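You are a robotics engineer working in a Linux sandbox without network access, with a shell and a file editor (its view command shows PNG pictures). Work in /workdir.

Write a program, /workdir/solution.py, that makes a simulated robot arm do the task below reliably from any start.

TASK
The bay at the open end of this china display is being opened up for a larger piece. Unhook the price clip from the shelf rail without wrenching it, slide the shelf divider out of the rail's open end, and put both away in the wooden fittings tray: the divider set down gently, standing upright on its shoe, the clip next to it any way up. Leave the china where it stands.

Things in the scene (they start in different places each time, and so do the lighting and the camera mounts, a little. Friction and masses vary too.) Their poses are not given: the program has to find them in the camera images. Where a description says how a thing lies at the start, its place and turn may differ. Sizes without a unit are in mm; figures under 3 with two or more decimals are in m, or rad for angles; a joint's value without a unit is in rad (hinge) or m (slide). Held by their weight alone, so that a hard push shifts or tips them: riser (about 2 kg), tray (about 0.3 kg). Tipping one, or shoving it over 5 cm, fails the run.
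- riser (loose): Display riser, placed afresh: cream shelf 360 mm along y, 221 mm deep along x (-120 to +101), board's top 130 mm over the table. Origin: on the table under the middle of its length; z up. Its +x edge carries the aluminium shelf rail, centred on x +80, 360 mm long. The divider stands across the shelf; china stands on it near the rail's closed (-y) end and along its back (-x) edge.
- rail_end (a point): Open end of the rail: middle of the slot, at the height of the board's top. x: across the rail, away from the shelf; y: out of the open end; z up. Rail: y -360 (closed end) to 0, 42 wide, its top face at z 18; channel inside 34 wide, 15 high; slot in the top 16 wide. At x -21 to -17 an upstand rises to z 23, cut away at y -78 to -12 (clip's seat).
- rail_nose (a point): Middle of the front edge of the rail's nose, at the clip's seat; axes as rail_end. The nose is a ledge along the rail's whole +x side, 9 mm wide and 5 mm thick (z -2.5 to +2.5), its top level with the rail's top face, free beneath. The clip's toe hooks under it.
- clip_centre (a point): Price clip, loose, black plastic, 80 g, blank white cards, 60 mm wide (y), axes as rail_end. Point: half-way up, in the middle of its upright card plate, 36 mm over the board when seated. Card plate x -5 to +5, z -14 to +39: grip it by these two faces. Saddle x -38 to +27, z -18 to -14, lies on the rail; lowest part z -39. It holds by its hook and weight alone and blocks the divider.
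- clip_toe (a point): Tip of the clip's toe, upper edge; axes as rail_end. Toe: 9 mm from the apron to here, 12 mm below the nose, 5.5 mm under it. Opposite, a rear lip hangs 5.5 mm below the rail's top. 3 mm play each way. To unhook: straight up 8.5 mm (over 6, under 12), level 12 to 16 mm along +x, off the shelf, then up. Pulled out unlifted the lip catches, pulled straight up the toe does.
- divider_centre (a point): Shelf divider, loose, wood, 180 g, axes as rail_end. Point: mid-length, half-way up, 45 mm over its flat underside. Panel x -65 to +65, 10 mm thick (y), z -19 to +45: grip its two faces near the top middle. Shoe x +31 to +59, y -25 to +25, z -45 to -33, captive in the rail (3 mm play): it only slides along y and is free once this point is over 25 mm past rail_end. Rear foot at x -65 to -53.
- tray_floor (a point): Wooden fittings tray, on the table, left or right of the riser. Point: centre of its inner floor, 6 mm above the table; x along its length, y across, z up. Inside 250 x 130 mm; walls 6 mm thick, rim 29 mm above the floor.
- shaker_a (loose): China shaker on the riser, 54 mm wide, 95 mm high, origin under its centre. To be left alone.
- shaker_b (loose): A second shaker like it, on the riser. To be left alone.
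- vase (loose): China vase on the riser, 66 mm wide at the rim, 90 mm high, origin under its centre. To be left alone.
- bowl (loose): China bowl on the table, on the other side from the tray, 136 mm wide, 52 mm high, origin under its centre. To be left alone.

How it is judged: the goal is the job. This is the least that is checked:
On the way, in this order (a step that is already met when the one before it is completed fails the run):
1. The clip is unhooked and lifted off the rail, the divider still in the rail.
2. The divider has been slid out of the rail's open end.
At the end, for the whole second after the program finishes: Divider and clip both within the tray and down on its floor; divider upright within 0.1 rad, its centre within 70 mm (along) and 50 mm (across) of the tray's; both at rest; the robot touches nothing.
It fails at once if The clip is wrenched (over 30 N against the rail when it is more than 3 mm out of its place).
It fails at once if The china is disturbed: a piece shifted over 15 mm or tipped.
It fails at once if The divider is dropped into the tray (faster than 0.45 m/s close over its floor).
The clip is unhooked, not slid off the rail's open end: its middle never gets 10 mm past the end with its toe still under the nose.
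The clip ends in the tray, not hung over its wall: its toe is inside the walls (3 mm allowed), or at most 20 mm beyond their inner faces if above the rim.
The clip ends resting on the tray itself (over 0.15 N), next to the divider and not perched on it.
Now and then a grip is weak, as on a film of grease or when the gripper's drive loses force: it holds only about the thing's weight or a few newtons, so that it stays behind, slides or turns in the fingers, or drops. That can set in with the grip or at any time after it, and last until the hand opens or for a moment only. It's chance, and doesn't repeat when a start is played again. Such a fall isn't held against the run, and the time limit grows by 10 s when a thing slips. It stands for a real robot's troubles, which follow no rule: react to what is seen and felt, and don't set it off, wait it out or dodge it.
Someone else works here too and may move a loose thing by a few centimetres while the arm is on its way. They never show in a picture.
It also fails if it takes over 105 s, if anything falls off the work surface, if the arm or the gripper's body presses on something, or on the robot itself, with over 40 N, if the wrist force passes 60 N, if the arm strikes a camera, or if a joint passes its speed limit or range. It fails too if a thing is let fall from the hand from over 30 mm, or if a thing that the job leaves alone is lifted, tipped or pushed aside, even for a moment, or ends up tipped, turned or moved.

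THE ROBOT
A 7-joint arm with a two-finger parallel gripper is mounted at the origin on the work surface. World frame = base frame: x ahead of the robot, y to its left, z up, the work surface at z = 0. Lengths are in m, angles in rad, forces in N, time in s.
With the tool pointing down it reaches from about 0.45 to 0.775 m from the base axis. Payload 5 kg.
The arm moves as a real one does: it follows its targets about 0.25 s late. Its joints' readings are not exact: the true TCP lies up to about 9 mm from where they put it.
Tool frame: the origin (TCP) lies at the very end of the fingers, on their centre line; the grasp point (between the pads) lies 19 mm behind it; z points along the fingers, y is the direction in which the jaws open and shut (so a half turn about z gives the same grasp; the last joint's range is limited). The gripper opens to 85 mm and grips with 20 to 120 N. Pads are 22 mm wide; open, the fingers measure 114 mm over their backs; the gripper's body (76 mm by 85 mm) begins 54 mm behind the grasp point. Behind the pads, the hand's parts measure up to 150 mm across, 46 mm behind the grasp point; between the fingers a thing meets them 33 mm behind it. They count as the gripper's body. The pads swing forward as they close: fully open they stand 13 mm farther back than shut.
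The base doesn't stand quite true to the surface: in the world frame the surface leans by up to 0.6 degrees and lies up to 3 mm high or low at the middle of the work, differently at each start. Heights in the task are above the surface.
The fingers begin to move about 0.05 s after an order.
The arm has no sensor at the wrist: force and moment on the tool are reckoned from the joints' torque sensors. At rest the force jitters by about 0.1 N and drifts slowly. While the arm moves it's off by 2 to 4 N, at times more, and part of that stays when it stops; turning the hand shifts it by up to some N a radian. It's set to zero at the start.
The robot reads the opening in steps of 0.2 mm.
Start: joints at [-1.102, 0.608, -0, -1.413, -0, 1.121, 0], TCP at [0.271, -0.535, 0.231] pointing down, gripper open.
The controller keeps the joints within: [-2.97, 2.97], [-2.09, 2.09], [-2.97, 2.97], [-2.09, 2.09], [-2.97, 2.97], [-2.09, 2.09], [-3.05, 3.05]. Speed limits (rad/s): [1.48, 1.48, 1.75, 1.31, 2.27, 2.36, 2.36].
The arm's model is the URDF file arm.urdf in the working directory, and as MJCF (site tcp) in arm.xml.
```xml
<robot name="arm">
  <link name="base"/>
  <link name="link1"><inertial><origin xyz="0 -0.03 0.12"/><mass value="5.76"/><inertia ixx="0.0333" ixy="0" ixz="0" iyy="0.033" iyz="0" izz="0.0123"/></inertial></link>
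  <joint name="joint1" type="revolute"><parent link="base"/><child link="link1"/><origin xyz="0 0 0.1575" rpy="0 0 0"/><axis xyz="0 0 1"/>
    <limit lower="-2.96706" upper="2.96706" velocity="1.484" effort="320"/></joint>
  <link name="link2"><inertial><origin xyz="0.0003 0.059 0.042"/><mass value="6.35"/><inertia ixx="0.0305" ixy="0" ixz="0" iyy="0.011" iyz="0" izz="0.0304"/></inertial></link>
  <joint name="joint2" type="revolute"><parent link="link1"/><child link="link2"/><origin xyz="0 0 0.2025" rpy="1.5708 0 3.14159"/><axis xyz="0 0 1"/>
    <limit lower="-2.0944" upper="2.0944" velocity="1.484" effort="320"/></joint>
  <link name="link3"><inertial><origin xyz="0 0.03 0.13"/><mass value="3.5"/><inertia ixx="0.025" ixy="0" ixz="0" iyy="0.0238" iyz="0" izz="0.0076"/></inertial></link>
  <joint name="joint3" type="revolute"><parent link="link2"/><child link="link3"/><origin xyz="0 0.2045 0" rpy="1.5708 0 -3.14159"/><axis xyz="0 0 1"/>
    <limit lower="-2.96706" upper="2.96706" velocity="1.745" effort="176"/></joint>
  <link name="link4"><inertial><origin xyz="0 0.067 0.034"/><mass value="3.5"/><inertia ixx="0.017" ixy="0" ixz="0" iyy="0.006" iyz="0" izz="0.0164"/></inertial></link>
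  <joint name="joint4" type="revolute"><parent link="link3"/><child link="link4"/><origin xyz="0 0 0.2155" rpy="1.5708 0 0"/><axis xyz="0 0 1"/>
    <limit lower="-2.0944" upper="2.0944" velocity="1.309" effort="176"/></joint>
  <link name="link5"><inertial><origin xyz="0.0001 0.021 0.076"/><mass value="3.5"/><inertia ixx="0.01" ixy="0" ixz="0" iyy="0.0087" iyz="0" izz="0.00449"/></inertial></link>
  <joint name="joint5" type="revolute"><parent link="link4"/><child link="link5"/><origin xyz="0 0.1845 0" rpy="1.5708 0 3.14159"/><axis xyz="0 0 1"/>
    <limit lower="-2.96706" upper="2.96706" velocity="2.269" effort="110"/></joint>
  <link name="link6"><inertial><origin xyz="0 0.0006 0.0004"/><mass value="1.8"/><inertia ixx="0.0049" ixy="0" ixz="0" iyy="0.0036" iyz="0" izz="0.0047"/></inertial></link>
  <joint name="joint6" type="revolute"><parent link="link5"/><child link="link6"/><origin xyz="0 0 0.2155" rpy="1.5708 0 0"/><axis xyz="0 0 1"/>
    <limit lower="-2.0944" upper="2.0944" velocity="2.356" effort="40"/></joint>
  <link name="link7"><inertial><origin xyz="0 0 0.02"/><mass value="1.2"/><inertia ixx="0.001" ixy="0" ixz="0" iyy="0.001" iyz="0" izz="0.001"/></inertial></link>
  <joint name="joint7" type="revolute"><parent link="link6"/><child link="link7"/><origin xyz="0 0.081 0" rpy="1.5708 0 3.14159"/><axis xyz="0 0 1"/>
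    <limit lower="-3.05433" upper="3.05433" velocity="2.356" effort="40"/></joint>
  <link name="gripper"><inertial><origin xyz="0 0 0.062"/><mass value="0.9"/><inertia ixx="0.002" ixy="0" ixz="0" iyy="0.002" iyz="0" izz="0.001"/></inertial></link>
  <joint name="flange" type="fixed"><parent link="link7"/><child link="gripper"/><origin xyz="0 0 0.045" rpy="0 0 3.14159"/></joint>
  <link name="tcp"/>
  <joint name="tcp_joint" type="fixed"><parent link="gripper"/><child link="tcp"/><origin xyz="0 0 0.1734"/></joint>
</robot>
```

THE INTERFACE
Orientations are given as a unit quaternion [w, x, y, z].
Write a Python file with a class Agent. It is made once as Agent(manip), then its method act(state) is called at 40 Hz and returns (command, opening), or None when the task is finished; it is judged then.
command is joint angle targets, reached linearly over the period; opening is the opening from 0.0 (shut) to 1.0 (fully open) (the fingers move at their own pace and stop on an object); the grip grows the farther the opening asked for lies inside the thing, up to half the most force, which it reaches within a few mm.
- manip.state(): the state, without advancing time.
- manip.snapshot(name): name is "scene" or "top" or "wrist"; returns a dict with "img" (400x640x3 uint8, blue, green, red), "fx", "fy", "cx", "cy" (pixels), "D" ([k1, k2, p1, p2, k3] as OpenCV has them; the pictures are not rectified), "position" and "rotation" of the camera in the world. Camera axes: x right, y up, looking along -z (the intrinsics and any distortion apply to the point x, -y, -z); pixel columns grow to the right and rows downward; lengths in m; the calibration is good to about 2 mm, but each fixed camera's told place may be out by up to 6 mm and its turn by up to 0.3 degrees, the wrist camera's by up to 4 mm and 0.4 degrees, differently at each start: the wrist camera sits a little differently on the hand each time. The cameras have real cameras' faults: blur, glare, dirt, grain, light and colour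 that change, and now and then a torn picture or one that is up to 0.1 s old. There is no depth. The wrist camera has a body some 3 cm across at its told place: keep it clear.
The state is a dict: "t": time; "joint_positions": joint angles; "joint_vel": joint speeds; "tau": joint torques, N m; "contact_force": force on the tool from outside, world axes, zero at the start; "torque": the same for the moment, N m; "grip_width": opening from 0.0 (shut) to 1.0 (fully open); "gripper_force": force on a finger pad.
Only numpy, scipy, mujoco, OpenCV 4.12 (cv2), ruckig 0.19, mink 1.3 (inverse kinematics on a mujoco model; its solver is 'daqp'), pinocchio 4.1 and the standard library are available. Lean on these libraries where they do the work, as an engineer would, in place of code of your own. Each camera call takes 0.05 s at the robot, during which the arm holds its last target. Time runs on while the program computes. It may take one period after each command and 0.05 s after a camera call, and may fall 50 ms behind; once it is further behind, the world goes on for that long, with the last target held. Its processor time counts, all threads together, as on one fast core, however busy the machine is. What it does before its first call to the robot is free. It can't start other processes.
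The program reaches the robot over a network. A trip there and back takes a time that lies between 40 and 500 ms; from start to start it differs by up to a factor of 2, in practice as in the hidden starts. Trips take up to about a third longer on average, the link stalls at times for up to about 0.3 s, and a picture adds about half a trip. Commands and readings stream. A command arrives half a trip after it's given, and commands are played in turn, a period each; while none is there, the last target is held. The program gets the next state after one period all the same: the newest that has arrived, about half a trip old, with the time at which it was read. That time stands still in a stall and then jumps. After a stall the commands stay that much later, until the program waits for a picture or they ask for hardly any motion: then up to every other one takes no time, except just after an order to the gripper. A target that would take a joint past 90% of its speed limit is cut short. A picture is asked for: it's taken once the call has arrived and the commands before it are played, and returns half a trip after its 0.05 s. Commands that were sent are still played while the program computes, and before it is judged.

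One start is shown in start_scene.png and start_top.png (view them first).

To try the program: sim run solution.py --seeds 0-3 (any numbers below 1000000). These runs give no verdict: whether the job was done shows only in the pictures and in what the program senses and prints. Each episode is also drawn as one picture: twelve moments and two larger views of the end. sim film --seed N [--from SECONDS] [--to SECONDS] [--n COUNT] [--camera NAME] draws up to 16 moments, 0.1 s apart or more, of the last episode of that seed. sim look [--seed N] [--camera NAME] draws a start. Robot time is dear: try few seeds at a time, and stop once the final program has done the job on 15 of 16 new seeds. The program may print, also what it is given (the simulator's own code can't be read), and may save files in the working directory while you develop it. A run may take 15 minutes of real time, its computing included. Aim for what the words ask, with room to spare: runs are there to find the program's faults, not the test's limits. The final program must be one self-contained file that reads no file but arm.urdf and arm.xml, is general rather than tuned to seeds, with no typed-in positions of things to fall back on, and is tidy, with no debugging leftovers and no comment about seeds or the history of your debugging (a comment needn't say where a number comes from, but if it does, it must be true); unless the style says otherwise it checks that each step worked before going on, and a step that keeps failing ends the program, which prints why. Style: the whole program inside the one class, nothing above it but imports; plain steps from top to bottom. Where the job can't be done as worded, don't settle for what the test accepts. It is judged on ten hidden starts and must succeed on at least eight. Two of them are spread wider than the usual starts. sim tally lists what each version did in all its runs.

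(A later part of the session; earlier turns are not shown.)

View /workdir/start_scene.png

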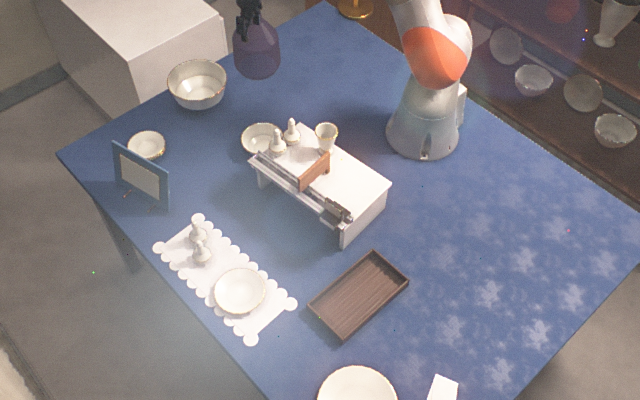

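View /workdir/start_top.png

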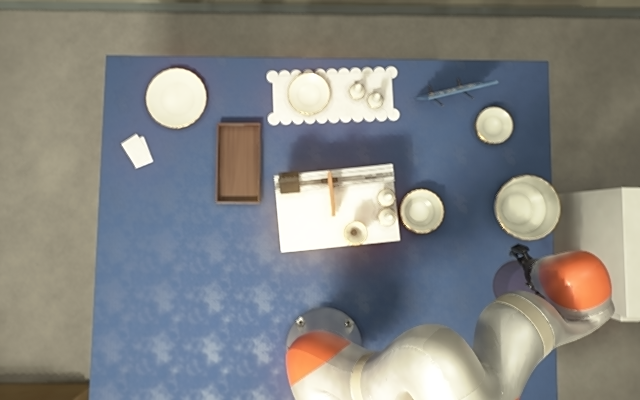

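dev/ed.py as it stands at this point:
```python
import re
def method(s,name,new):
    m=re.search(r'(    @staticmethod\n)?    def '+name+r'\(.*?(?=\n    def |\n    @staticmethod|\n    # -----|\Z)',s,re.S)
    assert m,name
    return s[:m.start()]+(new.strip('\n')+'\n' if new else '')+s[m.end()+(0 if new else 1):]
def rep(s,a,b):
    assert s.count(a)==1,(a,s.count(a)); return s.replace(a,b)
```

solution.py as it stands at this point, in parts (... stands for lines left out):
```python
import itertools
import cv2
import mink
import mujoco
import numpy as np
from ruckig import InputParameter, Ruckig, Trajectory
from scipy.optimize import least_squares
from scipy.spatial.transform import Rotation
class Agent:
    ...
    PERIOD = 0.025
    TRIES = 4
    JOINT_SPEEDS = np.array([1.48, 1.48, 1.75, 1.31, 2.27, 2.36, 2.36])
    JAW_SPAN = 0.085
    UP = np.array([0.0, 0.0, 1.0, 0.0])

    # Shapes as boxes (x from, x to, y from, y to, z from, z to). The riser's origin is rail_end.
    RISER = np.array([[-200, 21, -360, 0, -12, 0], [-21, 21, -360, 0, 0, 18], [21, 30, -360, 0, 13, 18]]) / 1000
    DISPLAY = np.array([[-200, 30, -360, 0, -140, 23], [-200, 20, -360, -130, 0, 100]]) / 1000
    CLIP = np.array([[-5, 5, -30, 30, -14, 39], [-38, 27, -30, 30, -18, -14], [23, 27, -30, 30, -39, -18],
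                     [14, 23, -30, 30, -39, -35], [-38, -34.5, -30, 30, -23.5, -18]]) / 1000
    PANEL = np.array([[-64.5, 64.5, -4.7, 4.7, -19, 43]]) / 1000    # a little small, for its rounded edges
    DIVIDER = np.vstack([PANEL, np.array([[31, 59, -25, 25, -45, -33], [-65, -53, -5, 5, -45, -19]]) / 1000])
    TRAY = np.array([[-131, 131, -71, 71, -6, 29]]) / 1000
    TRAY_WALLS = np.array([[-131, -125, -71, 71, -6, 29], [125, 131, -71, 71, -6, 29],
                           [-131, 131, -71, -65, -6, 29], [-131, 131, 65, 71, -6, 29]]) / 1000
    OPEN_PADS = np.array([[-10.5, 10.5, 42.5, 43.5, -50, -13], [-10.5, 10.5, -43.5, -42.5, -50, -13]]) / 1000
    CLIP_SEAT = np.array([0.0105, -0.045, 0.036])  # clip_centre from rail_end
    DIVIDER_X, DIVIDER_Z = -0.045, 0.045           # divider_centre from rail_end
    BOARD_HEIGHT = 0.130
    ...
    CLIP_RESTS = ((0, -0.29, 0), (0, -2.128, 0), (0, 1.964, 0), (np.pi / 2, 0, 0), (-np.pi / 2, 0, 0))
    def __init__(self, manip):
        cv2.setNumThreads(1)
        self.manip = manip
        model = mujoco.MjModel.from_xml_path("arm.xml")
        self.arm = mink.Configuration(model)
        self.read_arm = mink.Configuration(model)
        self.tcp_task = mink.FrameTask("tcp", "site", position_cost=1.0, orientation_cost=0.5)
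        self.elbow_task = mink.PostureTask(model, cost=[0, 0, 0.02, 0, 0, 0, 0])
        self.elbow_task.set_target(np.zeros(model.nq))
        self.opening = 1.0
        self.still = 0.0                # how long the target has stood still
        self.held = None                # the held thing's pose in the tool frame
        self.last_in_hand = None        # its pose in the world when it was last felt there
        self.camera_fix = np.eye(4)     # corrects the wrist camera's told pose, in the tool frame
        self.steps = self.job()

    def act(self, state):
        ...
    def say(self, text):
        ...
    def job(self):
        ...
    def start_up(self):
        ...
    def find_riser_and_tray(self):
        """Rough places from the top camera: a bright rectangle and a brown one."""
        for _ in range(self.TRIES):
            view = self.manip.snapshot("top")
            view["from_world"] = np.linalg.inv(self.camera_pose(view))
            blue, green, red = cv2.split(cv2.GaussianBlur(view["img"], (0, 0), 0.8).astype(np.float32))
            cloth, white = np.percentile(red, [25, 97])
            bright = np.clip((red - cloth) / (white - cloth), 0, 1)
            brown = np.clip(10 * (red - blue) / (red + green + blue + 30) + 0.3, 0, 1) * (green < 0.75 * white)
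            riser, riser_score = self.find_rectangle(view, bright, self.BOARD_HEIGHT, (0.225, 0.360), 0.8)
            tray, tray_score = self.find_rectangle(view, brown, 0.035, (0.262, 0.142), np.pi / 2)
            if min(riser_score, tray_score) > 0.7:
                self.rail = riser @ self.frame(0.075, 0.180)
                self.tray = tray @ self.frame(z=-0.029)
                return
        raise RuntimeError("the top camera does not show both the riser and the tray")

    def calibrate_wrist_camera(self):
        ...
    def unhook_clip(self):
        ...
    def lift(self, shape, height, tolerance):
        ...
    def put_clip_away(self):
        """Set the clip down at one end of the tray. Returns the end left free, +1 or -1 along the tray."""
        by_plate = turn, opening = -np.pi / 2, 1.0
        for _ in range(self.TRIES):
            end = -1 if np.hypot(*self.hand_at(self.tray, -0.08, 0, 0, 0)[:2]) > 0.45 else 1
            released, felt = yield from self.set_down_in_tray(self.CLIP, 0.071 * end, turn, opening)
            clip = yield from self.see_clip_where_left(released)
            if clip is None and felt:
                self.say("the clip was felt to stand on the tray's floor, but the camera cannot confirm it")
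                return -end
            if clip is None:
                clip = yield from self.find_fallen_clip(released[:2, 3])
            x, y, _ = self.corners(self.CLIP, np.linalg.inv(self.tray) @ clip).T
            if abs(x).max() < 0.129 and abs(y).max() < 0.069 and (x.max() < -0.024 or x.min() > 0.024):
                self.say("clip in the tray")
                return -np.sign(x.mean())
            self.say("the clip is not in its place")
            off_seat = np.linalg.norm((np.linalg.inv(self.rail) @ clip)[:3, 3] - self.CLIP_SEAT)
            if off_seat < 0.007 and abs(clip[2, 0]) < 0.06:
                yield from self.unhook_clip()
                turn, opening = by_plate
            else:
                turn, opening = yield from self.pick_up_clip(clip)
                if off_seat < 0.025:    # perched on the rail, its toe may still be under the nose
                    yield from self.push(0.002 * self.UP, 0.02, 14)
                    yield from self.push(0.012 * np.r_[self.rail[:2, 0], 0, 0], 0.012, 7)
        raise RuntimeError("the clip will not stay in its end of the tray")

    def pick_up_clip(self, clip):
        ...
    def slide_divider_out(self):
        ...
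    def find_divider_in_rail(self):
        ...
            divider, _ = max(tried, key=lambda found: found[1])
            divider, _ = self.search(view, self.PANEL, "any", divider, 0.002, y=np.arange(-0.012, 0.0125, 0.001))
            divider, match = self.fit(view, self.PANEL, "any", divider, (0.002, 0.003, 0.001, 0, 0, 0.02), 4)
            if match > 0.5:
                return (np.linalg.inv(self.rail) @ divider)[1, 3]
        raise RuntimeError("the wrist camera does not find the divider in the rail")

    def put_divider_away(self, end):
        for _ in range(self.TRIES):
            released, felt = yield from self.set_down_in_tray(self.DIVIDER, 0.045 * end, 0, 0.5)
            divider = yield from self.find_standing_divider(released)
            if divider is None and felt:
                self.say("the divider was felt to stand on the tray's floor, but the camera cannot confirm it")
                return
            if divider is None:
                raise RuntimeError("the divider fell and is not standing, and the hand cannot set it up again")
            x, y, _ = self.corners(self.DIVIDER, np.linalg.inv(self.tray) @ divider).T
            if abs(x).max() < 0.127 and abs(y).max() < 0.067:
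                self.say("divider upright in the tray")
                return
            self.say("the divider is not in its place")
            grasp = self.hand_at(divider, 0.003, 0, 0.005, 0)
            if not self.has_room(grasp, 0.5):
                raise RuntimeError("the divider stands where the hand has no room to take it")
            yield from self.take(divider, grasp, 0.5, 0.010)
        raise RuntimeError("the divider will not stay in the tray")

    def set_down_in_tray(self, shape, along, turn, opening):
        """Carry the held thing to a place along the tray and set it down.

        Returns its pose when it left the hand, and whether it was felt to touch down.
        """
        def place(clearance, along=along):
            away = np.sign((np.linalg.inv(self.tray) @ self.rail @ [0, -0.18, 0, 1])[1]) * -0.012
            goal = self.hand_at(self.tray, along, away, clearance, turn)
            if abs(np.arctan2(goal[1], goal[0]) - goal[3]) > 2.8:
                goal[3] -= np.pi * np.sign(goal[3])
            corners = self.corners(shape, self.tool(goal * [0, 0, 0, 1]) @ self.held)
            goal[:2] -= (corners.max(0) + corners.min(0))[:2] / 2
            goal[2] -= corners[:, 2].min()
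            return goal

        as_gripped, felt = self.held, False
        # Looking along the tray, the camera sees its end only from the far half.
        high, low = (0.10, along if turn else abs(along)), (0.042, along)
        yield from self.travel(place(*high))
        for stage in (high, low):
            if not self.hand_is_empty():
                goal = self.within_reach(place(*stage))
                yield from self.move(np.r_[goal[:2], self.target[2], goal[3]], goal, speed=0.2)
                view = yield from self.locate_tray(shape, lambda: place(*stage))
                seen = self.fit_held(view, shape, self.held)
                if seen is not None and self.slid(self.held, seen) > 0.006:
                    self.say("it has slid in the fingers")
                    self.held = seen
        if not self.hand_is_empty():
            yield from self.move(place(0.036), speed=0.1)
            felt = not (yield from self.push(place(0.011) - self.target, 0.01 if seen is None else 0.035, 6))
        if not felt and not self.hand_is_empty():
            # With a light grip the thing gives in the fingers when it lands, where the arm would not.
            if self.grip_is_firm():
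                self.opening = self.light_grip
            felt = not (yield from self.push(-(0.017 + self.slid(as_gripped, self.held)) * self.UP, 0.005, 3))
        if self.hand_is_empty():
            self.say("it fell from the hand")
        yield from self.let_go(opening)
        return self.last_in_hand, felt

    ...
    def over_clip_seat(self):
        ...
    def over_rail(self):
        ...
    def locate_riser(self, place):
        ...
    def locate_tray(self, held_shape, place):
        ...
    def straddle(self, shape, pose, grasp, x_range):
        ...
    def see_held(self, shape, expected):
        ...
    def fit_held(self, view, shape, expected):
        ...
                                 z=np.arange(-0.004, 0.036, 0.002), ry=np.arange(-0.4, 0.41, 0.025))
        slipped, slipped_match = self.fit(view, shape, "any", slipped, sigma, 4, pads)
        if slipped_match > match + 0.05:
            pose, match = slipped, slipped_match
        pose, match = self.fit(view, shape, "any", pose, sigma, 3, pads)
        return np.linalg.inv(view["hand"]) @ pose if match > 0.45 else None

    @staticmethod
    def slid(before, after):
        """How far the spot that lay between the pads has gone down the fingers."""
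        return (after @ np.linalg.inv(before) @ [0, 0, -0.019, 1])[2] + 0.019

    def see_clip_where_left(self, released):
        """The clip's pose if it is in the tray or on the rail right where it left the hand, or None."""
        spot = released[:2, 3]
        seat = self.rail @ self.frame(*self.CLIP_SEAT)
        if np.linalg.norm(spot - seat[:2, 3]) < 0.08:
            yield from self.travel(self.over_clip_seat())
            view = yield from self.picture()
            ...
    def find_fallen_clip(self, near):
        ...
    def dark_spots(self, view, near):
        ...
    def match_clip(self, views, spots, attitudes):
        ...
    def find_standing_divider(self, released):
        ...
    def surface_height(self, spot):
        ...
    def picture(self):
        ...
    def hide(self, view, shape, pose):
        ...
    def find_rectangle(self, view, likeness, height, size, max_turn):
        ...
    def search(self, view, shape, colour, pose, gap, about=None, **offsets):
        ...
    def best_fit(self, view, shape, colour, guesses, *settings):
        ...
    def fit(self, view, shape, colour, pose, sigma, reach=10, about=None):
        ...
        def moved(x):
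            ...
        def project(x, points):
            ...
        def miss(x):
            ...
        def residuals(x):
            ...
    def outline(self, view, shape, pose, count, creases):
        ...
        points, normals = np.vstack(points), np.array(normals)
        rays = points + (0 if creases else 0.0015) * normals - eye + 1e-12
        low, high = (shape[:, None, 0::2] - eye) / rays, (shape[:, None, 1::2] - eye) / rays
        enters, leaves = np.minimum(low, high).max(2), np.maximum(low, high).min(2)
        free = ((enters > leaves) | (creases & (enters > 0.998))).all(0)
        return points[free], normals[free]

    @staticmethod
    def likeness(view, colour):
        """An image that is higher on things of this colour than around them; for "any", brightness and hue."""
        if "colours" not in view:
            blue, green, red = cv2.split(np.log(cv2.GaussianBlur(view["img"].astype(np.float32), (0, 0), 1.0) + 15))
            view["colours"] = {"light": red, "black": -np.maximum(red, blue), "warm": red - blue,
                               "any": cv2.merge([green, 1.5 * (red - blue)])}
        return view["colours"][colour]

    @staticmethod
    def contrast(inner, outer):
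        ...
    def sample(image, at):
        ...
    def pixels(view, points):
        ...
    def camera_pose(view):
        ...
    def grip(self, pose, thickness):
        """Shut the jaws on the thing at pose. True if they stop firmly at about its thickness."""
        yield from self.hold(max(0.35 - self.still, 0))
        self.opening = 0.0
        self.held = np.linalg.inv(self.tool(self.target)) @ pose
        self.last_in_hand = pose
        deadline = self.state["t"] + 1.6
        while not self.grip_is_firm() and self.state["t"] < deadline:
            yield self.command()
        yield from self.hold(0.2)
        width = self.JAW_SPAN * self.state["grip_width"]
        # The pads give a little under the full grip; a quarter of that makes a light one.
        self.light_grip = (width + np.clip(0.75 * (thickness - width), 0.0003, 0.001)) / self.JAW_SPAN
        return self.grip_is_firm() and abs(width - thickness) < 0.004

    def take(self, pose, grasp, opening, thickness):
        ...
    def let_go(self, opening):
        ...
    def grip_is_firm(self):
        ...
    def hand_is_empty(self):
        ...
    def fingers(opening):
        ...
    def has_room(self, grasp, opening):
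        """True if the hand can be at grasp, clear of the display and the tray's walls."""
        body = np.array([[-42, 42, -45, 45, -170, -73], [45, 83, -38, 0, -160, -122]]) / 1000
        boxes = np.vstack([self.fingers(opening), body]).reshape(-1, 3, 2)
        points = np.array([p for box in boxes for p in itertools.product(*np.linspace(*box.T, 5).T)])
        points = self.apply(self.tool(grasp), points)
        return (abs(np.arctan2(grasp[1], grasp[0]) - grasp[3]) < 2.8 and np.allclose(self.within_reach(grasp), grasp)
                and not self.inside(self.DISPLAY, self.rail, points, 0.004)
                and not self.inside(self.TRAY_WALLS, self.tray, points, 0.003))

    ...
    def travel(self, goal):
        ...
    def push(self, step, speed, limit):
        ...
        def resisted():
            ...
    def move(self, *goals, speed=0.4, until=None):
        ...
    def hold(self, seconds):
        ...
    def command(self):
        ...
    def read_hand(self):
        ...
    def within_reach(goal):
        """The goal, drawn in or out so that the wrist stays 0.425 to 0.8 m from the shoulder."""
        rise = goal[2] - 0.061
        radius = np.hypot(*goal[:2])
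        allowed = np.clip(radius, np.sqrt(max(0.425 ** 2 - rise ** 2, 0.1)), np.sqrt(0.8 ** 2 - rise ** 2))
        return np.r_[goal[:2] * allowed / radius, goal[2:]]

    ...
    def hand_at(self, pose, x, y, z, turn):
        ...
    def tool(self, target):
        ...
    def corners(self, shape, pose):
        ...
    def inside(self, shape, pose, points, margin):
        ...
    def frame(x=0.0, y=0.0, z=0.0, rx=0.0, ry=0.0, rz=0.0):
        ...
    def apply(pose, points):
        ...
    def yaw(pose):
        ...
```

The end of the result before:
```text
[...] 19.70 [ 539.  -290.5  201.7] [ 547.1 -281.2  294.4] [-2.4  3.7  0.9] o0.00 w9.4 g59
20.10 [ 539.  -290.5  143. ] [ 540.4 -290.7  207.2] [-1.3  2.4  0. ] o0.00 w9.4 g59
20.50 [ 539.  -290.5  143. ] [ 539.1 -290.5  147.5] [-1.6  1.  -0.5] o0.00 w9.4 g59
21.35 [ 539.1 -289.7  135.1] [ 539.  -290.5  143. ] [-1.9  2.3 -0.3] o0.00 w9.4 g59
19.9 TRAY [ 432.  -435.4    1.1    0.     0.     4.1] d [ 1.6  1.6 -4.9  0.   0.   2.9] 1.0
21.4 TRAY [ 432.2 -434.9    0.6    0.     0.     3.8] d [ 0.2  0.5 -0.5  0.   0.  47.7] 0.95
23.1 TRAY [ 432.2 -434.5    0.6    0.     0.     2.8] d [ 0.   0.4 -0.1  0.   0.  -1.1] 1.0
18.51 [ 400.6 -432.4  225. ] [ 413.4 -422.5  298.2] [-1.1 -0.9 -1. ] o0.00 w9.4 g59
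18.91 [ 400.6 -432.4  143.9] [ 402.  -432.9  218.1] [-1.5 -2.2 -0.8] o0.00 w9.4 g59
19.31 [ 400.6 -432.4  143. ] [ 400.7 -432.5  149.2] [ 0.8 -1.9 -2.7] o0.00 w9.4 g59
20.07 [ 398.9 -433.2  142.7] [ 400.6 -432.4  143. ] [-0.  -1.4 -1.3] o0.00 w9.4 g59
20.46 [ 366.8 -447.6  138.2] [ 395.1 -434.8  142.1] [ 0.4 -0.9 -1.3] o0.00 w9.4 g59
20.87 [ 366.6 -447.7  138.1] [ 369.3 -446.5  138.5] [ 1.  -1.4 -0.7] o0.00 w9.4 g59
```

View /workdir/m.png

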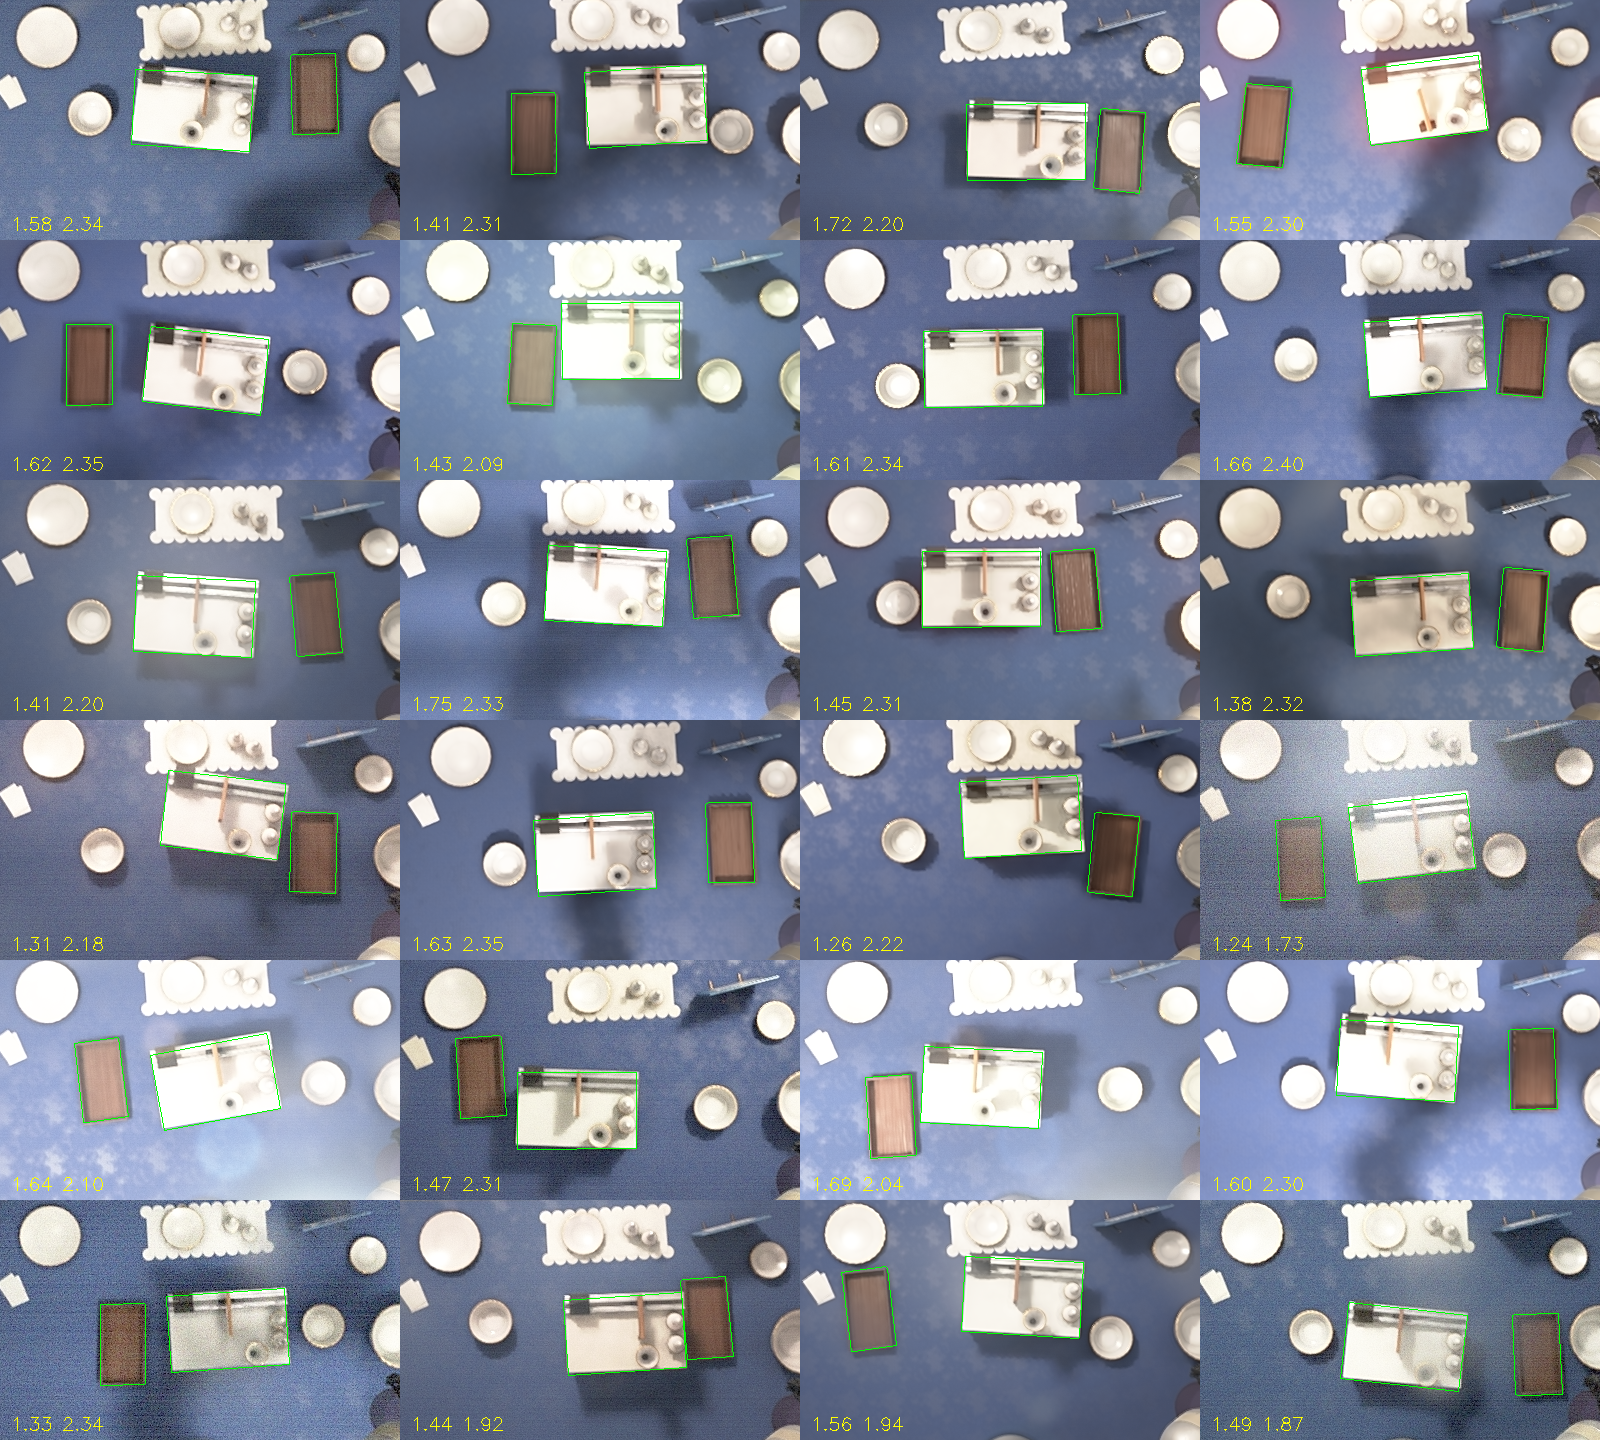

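```bash
cd /workdir; python - <<'E'
import sys; sys.path.insert(0,'dev')
from ed import *
s=open('solution.py').read()
s=rep(s,'''        def place(clearance, along=along):
            away = np.sign((np.linalg.inv(self.tray) @ self.rail @ [0, -0.18, 0, 1])[1]) * -0.012
            goal = self.hand_at(self.tray, along, away, clearance, turn)
''','''        # Keep to the side away from the riser, as far as the opening fingers allow.
        riser_side = np.sign((np.linalg.inv(self.tray) @ self.rail @ [0, -0.18, 0, 1])[1])
        across = -riser_side * (0.004 if turn == 0 and opening > 0.5 else 0.018)

        def place(clearance, along=along):
            """The hand target that puts the thing over its place, its lowest point this far over the floor."""
            goal = self.hand_at(self.tray, along, across, clearance, turn)
''')
s=rep(s,'''            if abs(np.arctan2(goal[1], goal[0]) - goal[3]) > 2.8:
                goal[3] -= np''','''            if not self.wrist_can_turn(goal):
                goal[3] -= np''')
s=rep(s,"(abs(np.arctan2(grasp[1], grasp[0]) - grasp[3]) < 2.8 and np.allclose","(self.wrist_can_turn(grasp) and np.allclose")
s=rep(s,'''    @staticmethod
    def within_reach''','''    @staticmethod
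    def wrist_can_turn(goal):
        return abs(np.arctan2(goal[1], goal[0]) - goal[3]) < 2.8

    @staticmethod
    def within_reach''')
s=rep(s,"        rise = goal[2] - 0.061\n","        rise = goal[2] + 0.299 - 0.360      # TCP to wrist, base to shoulder\n")
s=rep(s,"        self.camera_fix = np.eye(4) ","        self.light_grip = None          # the opening that holds it lightly\n        self.camera_fix = np.eye(4) ")
s=rep(s,"The pads give a little under the full grip; a quarter of that makes a light one.","The pads give a little under the full grip; taking most of that back makes a light one.")
s=rep(s,"    DISPLAY = np.array([[-200, 30, -360, 0, -140, 23], [-200, 20, -360, -130, 0, 100]]) / 1000","    DISPLAY = np.array([[-200, 30, -360, 0, -140, 23], [-200, 20, -360, -130, 0, 100]]) / 1000  # with all on it")
s=rep(s,'''        for _ in range(self.TRIES):
            if (yield from self.grip(pose, thickness)) or (self.grip_is_firm() and not self.hand_is_empty()):
                return''','''        for _ in range(self.TRIES):
            yield from self.grip(pose, thickness)
            if self.grip_is_firm() and not self.hand_is_empty():
                return''')
s=rep(s,"def put_divider_away(self, end):\n",'def put_divider_away(self, end):\n        """Stand the divider lengthwise in the tray\'s free end."""\n')
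open('solution.py','w').write(s)
E
sed -n 1,420p solution.py; awk 'length>125' solution.py | wc -l
```

```text
import itertools

import cv2
import mink
import mujoco
import numpy as np
from ruckig import InputParameter, Ruckig, Trajectory
from scipy.optimize import least_squares
from scipy.spatial.transform import Rotation


class Agent:
    """Puts the price clip and the shelf divider away in the fittings tray.

    The steps are generators that yield one command a period. Poses of things are 4x4 matrices;
    the hand always points down, so its target is (x, y, z, yaw). Lengths are in m.
    """

    PERIOD = 0.025
    TRIES = 4
    JOINT_SPEEDS = np.array([1.48, 1.48, 1.75, 1.31, 2.27, 2.36, 2.36])
    JAW_SPAN = 0.085
    UP = np.array([0.0, 0.0, 1.0, 0.0])

    # Shapes as boxes (x from, x to, y from, y to, z from, z to). The riser's origin is rail_end.
    RISER = np.array([[-200, 21, -360, 0, -12, 0], [-21, 21, -360, 0, 0, 18], [21, 30, -360, 0, 13, 18]]) / 1000
    DISPLAY = np.array([[-200, 30, -360, 0, -140, 23], [-200, 20, -360, -130, 0, 100]]) / 1000  # with all on it
    CLIP = np.array([[-5, 5, -30, 30, -14, 39], [-38, 27, -30, 30, -18, -14], [23, 27, -30, 30, -39, -18],
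                     [14, 23, -30, 30, -39, -35], [-38, -34.5, -30, 30, -23.5, -18]]) / 1000
    PANEL = np.array([[-64.5, 64.5, -4.7, 4.7, -19, 43]]) / 1000    # a little small, for its rounded edges
    DIVIDER = np.vstack([PANEL, np.array([[31, 59, -25, 25, -45, -33], [-65, -53, -5, 5, -45, -19]]) / 1000])
    TRAY = np.array([[-131, 131, -71, 71, -6, 29]]) / 1000
    TRAY_WALLS = np.array([[-131, -125, -71, 71, -6, 29], [125, 131, -71, 71, -6, 29],
                           [-131, 131, -71, -65, -6, 29], [-131, 131, 65, 71, -6, 29]]) / 1000
    OPEN_PADS = np.array([[-10.5, 10.5, 42.5, 43.5, -50, -13], [-10.5, 10.5, -43.5, -42.5, -50, -13]]) / 1000

    CLIP_SEAT = np.array([0.0105, -0.045, 0.036])  # clip_centre from rail_end
    DIVIDER_X, DIVIDER_Z = -0.045, 0.045           # divider_centre from rail_end
    BOARD_HEIGHT = 0.130
    # Rotation vectors of the ways the clip can lie: on toe and lip, on its back, on its front, on either side.
    CLIP_RESTS = ((0, -0.29, 0), (0, -2.128, 0), (0, 1.964, 0), (np.pi / 2, 0, 0), (-np.pi / 2, 0, 0))

    def __init__(self, manip):
        cv2.setNumThreads(1)
        self.manip = manip
        model = mujoco.MjModel.from_xml_path("arm.xml")
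        self.arm = mink.Configuration(model)
        self.read_arm = mink.Configuration(model)
        self.tcp_task = mink.FrameTask("tcp", "site", position_cost=1.0, orientation_cost=0.5)
        self.elbow_task = mink.PostureTask(model, cost=[0, 0, 0.02, 0, 0, 0, 0])
        self.elbow_task.set_target(np.zeros(model.nq))
        self.opening = 1.0
        self.still = 0.0                # how long the target has stood still
        self.held = None                # the held thing's pose in the tool frame
        self.last_in_hand = None        # its pose in the world when it was last felt there
        self.light_grip = None          # the opening that holds it lightly
        self.camera_fix = np.eye(4)     # corrects the wrist camera's told pose, in the tool frame
        self.steps = self.job()

    def act(self, state):
        self.state = state
        try:
            return next(self.steps, None)
        except RuntimeError as why:
            self.say(f"stopped, because {why}")
            return None

    def say(self, text):
        print(f"{self.state['t']:5.1f} s: {text}")

    # ---------------------------------------------------------------- the job

    def job(self):
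        self.start_up()
        self.find_riser_and_tray()
        yield from self.move(self.target + 0.12 * self.UP, self.over_clip_seat())
        yield from self.calibrate_wrist_camera()

        yield from self.unhook_clip()
        free_end = yield from self.put_clip_away()

        yield from self.slide_divider_out()
        yield from self.put_divider_away(free_end)
        self.say("done")

    def start_up(self):
        self.arm.update(np.array(self.state["joint_positions"]))
        hand = self.read_hand()
        self.target = np.r_[hand[:3, 3], self.yaw(hand)]
        self.mount = np.linalg.inv(hand) @ self.camera_pose(self.manip.snapshot("wrist"))

    def find_riser_and_tray(self):
        """Rough places from the top camera: a bright rectangle and a brown one."""
        for _ in range(self.TRIES):
            view = self.manip.snapshot("top")
            view["from_world"] = np.linalg.inv(self.camera_pose(view))
            blue, green, red = cv2.split(cv2.GaussianBlur(view["img"], (0, 0), 0.8).astype(np.float32))
            cloth, white = np.percentile(red, [25, 97])
            bright = np.clip((red - cloth) / (white - cloth), 0, 1)
            brown = np.clip(10 * (red - blue) / (red + green + blue + 30) + 0.3, 0, 1) * (green < 0.75 * white)
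            riser, riser_score = self.find_rectangle(view, bright, self.BOARD_HEIGHT, (0.225, 0.360), 0.8)
            tray, tray_score = self.find_rectangle(view, brown, 0.035, (0.262, 0.142), np.pi / 2)
            if min(riser_score, tray_score) > 0.7:
                self.rail = riser @ self.frame(0.075, 0.180)
                self.tray = tray @ self.frame(z=-0.029)
                return
        raise RuntimeError("the top camera does not show both the riser and the tray")

    def calibrate_wrist_camera(self):
        """Find how the camera sits on the hand from where it sees the open fingers' black pads."""
        offsets = []
        grid = np.arange(-0.005, 0.0051, 0.0005)
        for _ in range(2 * self.TRIES):
            view = yield from self.picture()
            view["shown"][:335] = 1     # the links hide the pads only below this row
            view["shown"][335:] = 0
            guesses = [self.search(view, self.OPEN_PADS, "black", view["hand"] @ self.frame(z=z), 0.0007, x=grid, y=grid)[0]
                       for z in grid[2::4]]
            pads, match = self.best_fit(view, self.OPEN_PADS, "black", guesses, (0.001, 0.001, 0.001, 0, 0, 0), 3)
            if match > 0.45:
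                offsets.append((np.linalg.inv(pads) @ view["hand"])[:3, 3])
            if len(offsets) == 3:
                self.camera_fix = self.frame(*np.median(offsets, axis=0))
                return
        raise RuntimeError("the wrist camera does not show the fingers' pads")

    def unhook_clip(self):
        """Grip the clip by its card plate and take it up, out and up, checking that it comes along."""
        self.opening = 1.0
        yield from self.locate_riser(self.over_clip_seat)
        clip = self.rail @ self.frame(*self.CLIP_SEAT)
        outward = np.r_[self.rail[:2, 0], 0, 0]
        for _ in range(self.TRIES + 1):
            clip = yield from self.straddle(self.CLIP, clip, (0, 0, -0.003, -np.pi / 2), 0.024)
            grasp = self.target.copy()
            if not (yield from self.grip(clip, 0.010)):
                self.say("no firm grip on the clip")
            elif not (yield from self.lift(self.CLIP, 0.009, 0.002)):
                self.say("the clip did not come up with the hand")
            elif not (yield from self.push(0.013 * outward, 0.012, 7)):
                self.say("the clip's lip caught on the rail")
            elif not (yield from self.lift(self.CLIP, 0.020, 0.004)):
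                self.say("the grip on the clip gave way above the rail")
                above_seat = (self.tool(self.target) @ self.held)[2, 3] - clip[2, 3]
                yield from self.push(-max(above_seat - 0.008, 0) * self.UP, 0.012, 8)
            else:
                self.say("clip unhooked")
                return
            # Back to its seat, to be gripped afresh.
            yield from self.push((grasp - self.target) * [1, 1, 0, 0], 0.012, 7)
            yield from self.let_go(1.0)
        raise RuntimeError("the clip will not come off the rail")

    def lift(self, shape, height, tolerance):
        """Raise the held thing. True if the grip stays firm and the thing is seen to come up with it."""
        before = yield from self.see_held(shape, self.held)
        if before is None:
            return False
        raised = yield from self.push(height * self.UP, 0.02, 14)
        for _ in range(2):
            after = yield from self.see_held(shape, before)
            if after is None:
                return False
            if self.slid(before, after) < tolerance:
                return raised and self.grip_is_firm()
        self.held = after @ np.linalg.inv(before) @ self.held
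        return False

    def put_clip_away(self):
        """Set the clip down at one end of the tray. Returns the end left free, +1 or -1 along the tray."""
        by_plate = turn, opening = -np.pi / 2, 1.0
        for _ in range(self.TRIES):
            end = -1 if np.hypot(*self.hand_at(self.tray, -0.08, 0, 0, 0)[:2]) > 0.45 else 1
            released, felt = yield from self.set_down_in_tray(self.CLIP, 0.071 * end, turn, opening)
            clip = yield from self.see_clip_where_left(released)
            if clip is None and felt:
                self.say("the clip was felt to stand on the tray's floor, but the camera cannot confirm it")
                return -end
            if clip is None:
                clip = yield from self.find_fallen_clip(released[:2, 3])
            x, y, _ = self.corners(self.CLIP, np.linalg.inv(self.tray) @ clip).T
            if abs(x).max() < 0.129 and abs(y).max() < 0.069 and (x.max() < -0.024 or x.min() > 0.024):
                self.say("clip in the tray")
                return -np.sign(x.mean())
            self.say("the clip is not in its place")
            off_seat = np.linalg.norm((np.linalg.inv(self.rail) @ clip)[:3, 3] - self.CLIP_SEAT)
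            if off_seat < 0.007 and abs(clip[2, 0]) < 0.06:
                yield from self.unhook_clip()
                turn, opening = by_plate
            else:
                turn, opening = yield from self.pick_up_clip(clip)
                if off_seat < 0.025:    # perched on the rail, its toe may still be under the nose
                    yield from self.push(0.002 * self.UP, 0.02, 14)
                    yield from self.push(0.012 * np.r_[self.rail[:2, 0], 0, 0], 0.012, 7)
        raise RuntimeError("the clip will not stay in its end of the tray")

    def pick_up_clip(self, clip):
        """Pick the clip up as it lies. Returns the turn and the opening with which to set it down."""
        on_side = abs(clip[2, 1]) > 0.5
        jaws, thickness, opening, centre = (0, 0.010, 0.5, 0.015) if on_side else (1, 0.060, 0.95, 0.0)
        heights = self.corners(self.CLIP, clip)[:, 2]
        low = max(heights.min() + 0.004, heights.max() - 0.046)
        yaw = np.arctan(-clip[0, jaws] / (clip[1, jaws] + 1e-9))
        for height, turn in itertools.product((low, low + 0.012, heights.max() - 0.022), (0, -np.pi, np.pi)):
            grasp = np.r_[(clip @ [0, 0, centre, 1])[:2], height, yaw + turn]
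            if self.has_room(grasp, opening):
                yield from self.take(clip, grasp, opening, thickness)
                return (-np.pi / 2 if on_side else 0), opening
        raise RuntimeError("the clip lies where the hand has no room to take it")

    def slide_divider_out(self):
        """Slide the divider to the rail's end, see that the grip carries it, and take it out."""
        y = yield from self.find_divider_in_rail()
        along = np.r_[self.rail[:2, 1], 0, 0]
        for _ in range(self.TRIES + 1):
            divider = self.rail @ self.frame(self.DIVIDER_X, y, self.DIVIDER_Z)
            seen = yield from self.straddle(self.PANEL, divider, (0.003, 0, 0.005, 0), 0)
            y = (np.linalg.inv(self.rail) @ seen)[1, 3]
            stop = max(y, -0.030)
            if not (yield from self.grip(self.rail @ self.frame(self.DIVIDER_X, y, self.DIVIDER_Z), 0.010)):
                self.say("no firm grip on the divider")
            elif not (yield from self.push((stop - y) * (along + 0.004 * self.UP) + 0.0007 * self.UP, 0.07, 12)):
                self.say("the divider jammed in the rail")
            elif not (yield from self.lift(self.PANEL, 0.002, 0.0011)):
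                self.say("the divider did not come up with the hand")
            elif not (yield from self.push((0.042 - stop) * along, 0.07, 12)):
                self.say("the divider jammed at the rail's end")
                yield from self.push(-along * ((self.target - self.hand_at(self.rail, 0, stop, 0, 0)) @ along), 0.03, 12)
            else:
                self.say("divider out of the rail")
                return
            y = (np.linalg.inv(self.rail) @ self.tool(self.target))[1, 3]
            yield from self.let_go(0.5)
        raise RuntimeError("the divider will not come out of the rail")

    def find_divider_in_rail(self):
        """The divider's y from rail_end."""
        self.opening = 0.5
        yield from self.travel(self.over_rail())
        for _ in range(self.TRIES):
            view = yield from self.locate_riser(self.over_rail)
            tried = [self.search(view, self.PANEL, "warm", self.rail @ self.frame(self.DIVIDER_X, y, self.DIVIDER_Z),
                                 0.003, y=np.arange(-0.02, 0.021, 0.002)) for y in np.arange(-0.32, -0.03, 0.04)]
            divider, _ = max(tried, key=lambda found: found[1])
            divider, _ = self.search(view, self.PANEL, "any", divider, 0.002, y=np.arange(-0.012, 0.0125, 0.001))
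            divider, match = self.fit(view, self.PANEL, "any", divider, (0.002, 0.003, 0.001, 0, 0, 0.02), 4)
            if match > 0.5:
                return (np.linalg.inv(self.rail) @ divider)[1, 3]
        raise RuntimeError("the wrist camera does not find the divider in the rail")

    def put_divider_away(self, end):
        """Stand the divider lengthwise in the tray's free end."""
        for _ in range(self.TRIES):
            released, felt = yield from self.set_down_in_tray(self.DIVIDER, 0.045 * end, 0, 0.5)
            divider = yield from self.find_standing_divider(released)
            if divider is None and felt:
                self.say("the divider was felt to stand on the tray's floor, but the camera cannot confirm it")
                return
            if divider is None:
                raise RuntimeError("the divider fell and is not standing, and the hand cannot set it up again")
            x, y, _ = self.corners(self.DIVIDER, np.linalg.inv(self.tray) @ divider).T
            if abs(x).max() < 0.127 and abs(y).max() < 0.067:
                self.say("divider upright in the tray")
                return
            self.say("the divider is not in its place")
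            grasp = self.hand_at(divider, 0.003, 0, 0.005, 0)
            if not self.has_room(grasp, 0.5):
                raise RuntimeError("the divider stands where the hand has no room to take it")
            yield from self.take(divider, grasp, 0.5, 0.010)
        raise RuntimeError("the divider will not stay in the tray")

    def set_down_in_tray(self, shape, along, turn, opening):
        """Carry the held thing to a place along the tray and set it down.

        Returns its pose when it left the hand, and whether it was felt to touch down.
        """
        # Keep to the side away from the riser, as far as the opening fingers allow.
        riser_side = np.sign((np.linalg.inv(self.tray) @ self.rail @ [0, -0.18, 0, 1])[1])
        across = -riser_side * (0.004 if turn == 0 and opening > 0.5 else 0.018)

        def place(clearance, along=along):
            """The hand target that puts the thing over its place, its lowest point this far over the floor."""
            goal = self.hand_at(self.tray, along, across, clearance, turn)
            if not self.wrist_can_turn(goal):
                goal[3] -= np.pi * np.sign(goal[3])
            corners = self.corners(shape, self.tool(goal * [0, 0, 0, 1]) @ self.held)
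            goal[:2] -= (corners.max(0) + corners.min(0))[:2] / 2
            goal[2] -= corners[:, 2].min()
            return goal

        as_gripped, felt = self.held, False
        # Looking along the tray, the camera sees its end only from the far half.
        high, low = (0.10, along if turn else abs(along)), (0.042, along)
        yield from self.travel(place(*high))
        for stage in (high, low):
            if not self.hand_is_empty():
                goal = self.within_reach(place(*stage))
                yield from self.move(np.r_[goal[:2], self.target[2], goal[3]], goal, speed=0.2)
                view = yield from self.locate_tray(shape, lambda: place(*stage))
                seen = self.fit_held(view, shape, self.held)
                if seen is not None and self.slid(self.held, seen) > 0.006:
                    self.say("it has slid in the fingers")
                    self.held = seen
        if not self.hand_is_empty():
            yield from self.move(place(0.036), speed=0.1)
            felt = not (yield from self.push(place(0.011) - self.target, 0.01 if seen is None else 0.035, 6))
        if not felt and not self.hand_is_empty():
            # With a light grip the thing gives in the fingers when it lands, where the arm would not.
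            if self.grip_is_firm():
                self.opening = self.light_grip
            felt = not (yield from self.push(-(0.017 + self.slid(as_gripped, self.held)) * self.UP, 0.005, 3))
        if self.hand_is_empty():
            self.say("it fell from the hand")
        yield from self.let_go(opening)
        return self.last_in_hand, felt

    # ---------------------------------------------------------------- finding things

    def over_clip_seat(self):
        return self.within_reach(self.hand_at(self.rail, 0, -0.06, 0.16, -np.pi / 2))

    def over_rail(self):
        return self.within_reach(self.hand_at(self.rail, self.DIVIDER_X, -0.15, 0.175, 0))

    def locate_riser(self, place):
        """Locate the riser and go to place(), which depends on it, until the two agree. Returns the last picture."""
        grid = np.arange(-0.054, 0.055, 0.006)
        for _ in range(2 * self.TRIES):
            view = yield from self.picture()
            guesses = [self.search(view, self.RISER, colour, self.rail, 0.005, x=grid, y=grid, rz=3 * grid[::2])[0]
                       for colour in ("light", "warm")]
            rail, match = self.best_fit(view, self.RISER, "light", guesses, (0.01, 0.01, 0.003, 0, 0, 0.05))
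            if match > 0.5:
                self.rail = rail
                if np.linalg.norm((place() - self.target) * [1, 1, 1, 0.2]) < 0.025:
                    return view
                yield from self.move(place())
        raise RuntimeError("the wrist camera does not find the riser")

    def locate_tray(self, held_shape, place):
        """Locate the tray and go to place(), which depends on it, until the two agree. Returns the last picture."""
        grid = np.arange(-0.066, 0.067, 0.006)
        for _ in range(2 * self.TRIES):
            view = yield from self.picture()
            around = dict(view, shown=view["shown"].copy())
            self.hide(around, held_shape, view["hand"] @ self.held)
            tray, _ = self.search(around, self.TRAY, "warm", self.tray, 0.005, x=grid, y=grid, rz=4 * grid[1::2])
            tray, match = self.fit(around, self.TRAY, "warm", tray, (0.01, 0.01, 0.003, 0, 0, 0.05))
            if match > 0.55:
                self.tray = tray
                goal = self.within_reach(place())
                if np.linalg.norm((goal - self.target) * [1, 1, 1, 0.1]) < 0.03:
                    return view
                yield from self.move(goal, speed=0.2)
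        raise RuntimeError("the wrist camera does not find the tray")

    def straddle(self, shape, pose, grasp, x_range):
        """Lower the open fingers round a thing in the rail and centre them on it. Returns its pose.

        With an x_range of 0 the thing is only looked for along the rail.
        """
        goal = self.hand_at(pose, *grasp)
        if self.target[2] > goal[2] + 0.07:
            yield from self.move(goal + 0.065 * self.UP, goal, speed=0.15)
        else:
            yield from self.move(goal, speed=0.05)
        for _ in range(self.TRIES):
            view = yield from self.picture()
            seen, _ = self.search(view, shape, "any", pose, 0.001,
                                  x=np.arange(-x_range, x_range + 0.0005, 0.001), y=np.arange(-0.024, 0.0245, 0.001))
            seen, match = self.best_fit(view, shape, "any", [pose, seen], (0.003, 0.003, 0.002, 0, 0, 0.01), 5)
            if match > 0.5:
                shift = (np.linalg.inv(pose) @ seen)[:2, 3] * [x_range > 0, 1]
                pose = pose @ self.frame(*shift)
                yield from self.move(self.hand_at(pose, *grasp), speed=0.05)
                if np.linalg.norm(shift) < 0.004:
                    return pose
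        raise RuntimeError("the wrist camera does not show the thing between the fingers")

    def see_held(self, shape, expected):
        """The held thing's pose in the tool frame as the wrist camera sees it, or None."""
        for _ in range(3):
            seen = self.fit_held((yield from self.picture()), shape, expected)
            if seen is not None:
                return seen
        return None

    def fit_held(self, view, shape, expected):
        """A held thing can slide down the pads and turn about their middle."""
        pads = view["hand"] @ self.frame(z=-0.019)
        sigma = (0.0005, 0.0003, 0.005, 0, 0.03, 0.003)
        pose, match = self.fit(view, shape, "any", view["hand"] @ expected, sigma, 4, pads)
        slipped, _ = self.search(view, shape, "any", view["hand"] @ expected, 0.0015, pads,
                                 z=np.arange(-0.004, 0.036, 0.002), ry=np.arange(-0.4, 0.41, 0.025))
        slipped, slipped_match = self.fit(view, shape, "any", slipped, sigma, 4, pads)
        if slipped_match > match + 0.05:
            pose, match = slipped, slipped_match
        pose, match = self.fit(view, shape, "any", pose, sigma, 3, pads)
        return np.linalg.inv(view["hand"]) @ pose if match > 0.45 else None

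    @staticmethod
    def slid(before, after):
        """How far the spot that lay between the pads has gone down the fingers."""
        return (after @ np.linalg.inv(before) @ [0, 0, -0.019, 1])[2] + 0.019

    def see_clip_where_left(self, released):
        """The clip's pose if it is in the tray or on the rail right where it left the hand, or None."""
        spot = released[:2, 3]
        seat = self.rail @ self.frame(*self.CLIP_SEAT)
        if np.linalg.norm(spot - seat[:2, 3]) < 0.08:
            yield from self.travel(self.over_clip_seat())
            view = yield from self.picture()
            perches = [seat @ self.frame(x, z=0.003, ry=0.13) for x in (0.008, 0.012, 0.016)]
            clip, match = self.best_fit(view, self.CLIP, "any", [seat, *perches], (0.003, 0.003, 0.001, 0, 0.03, 0.03), 6)
            return clip if match > 0.65 else None
        if released[2, 3] > self.tray[2, 3] + 0.06:
            return None
        yield from self.travel(np.r_[spot, self.tray[2, 3] + 0.19, self.target[3]])
        for _ in range(2):
            view = yield from self.picture()
0
```

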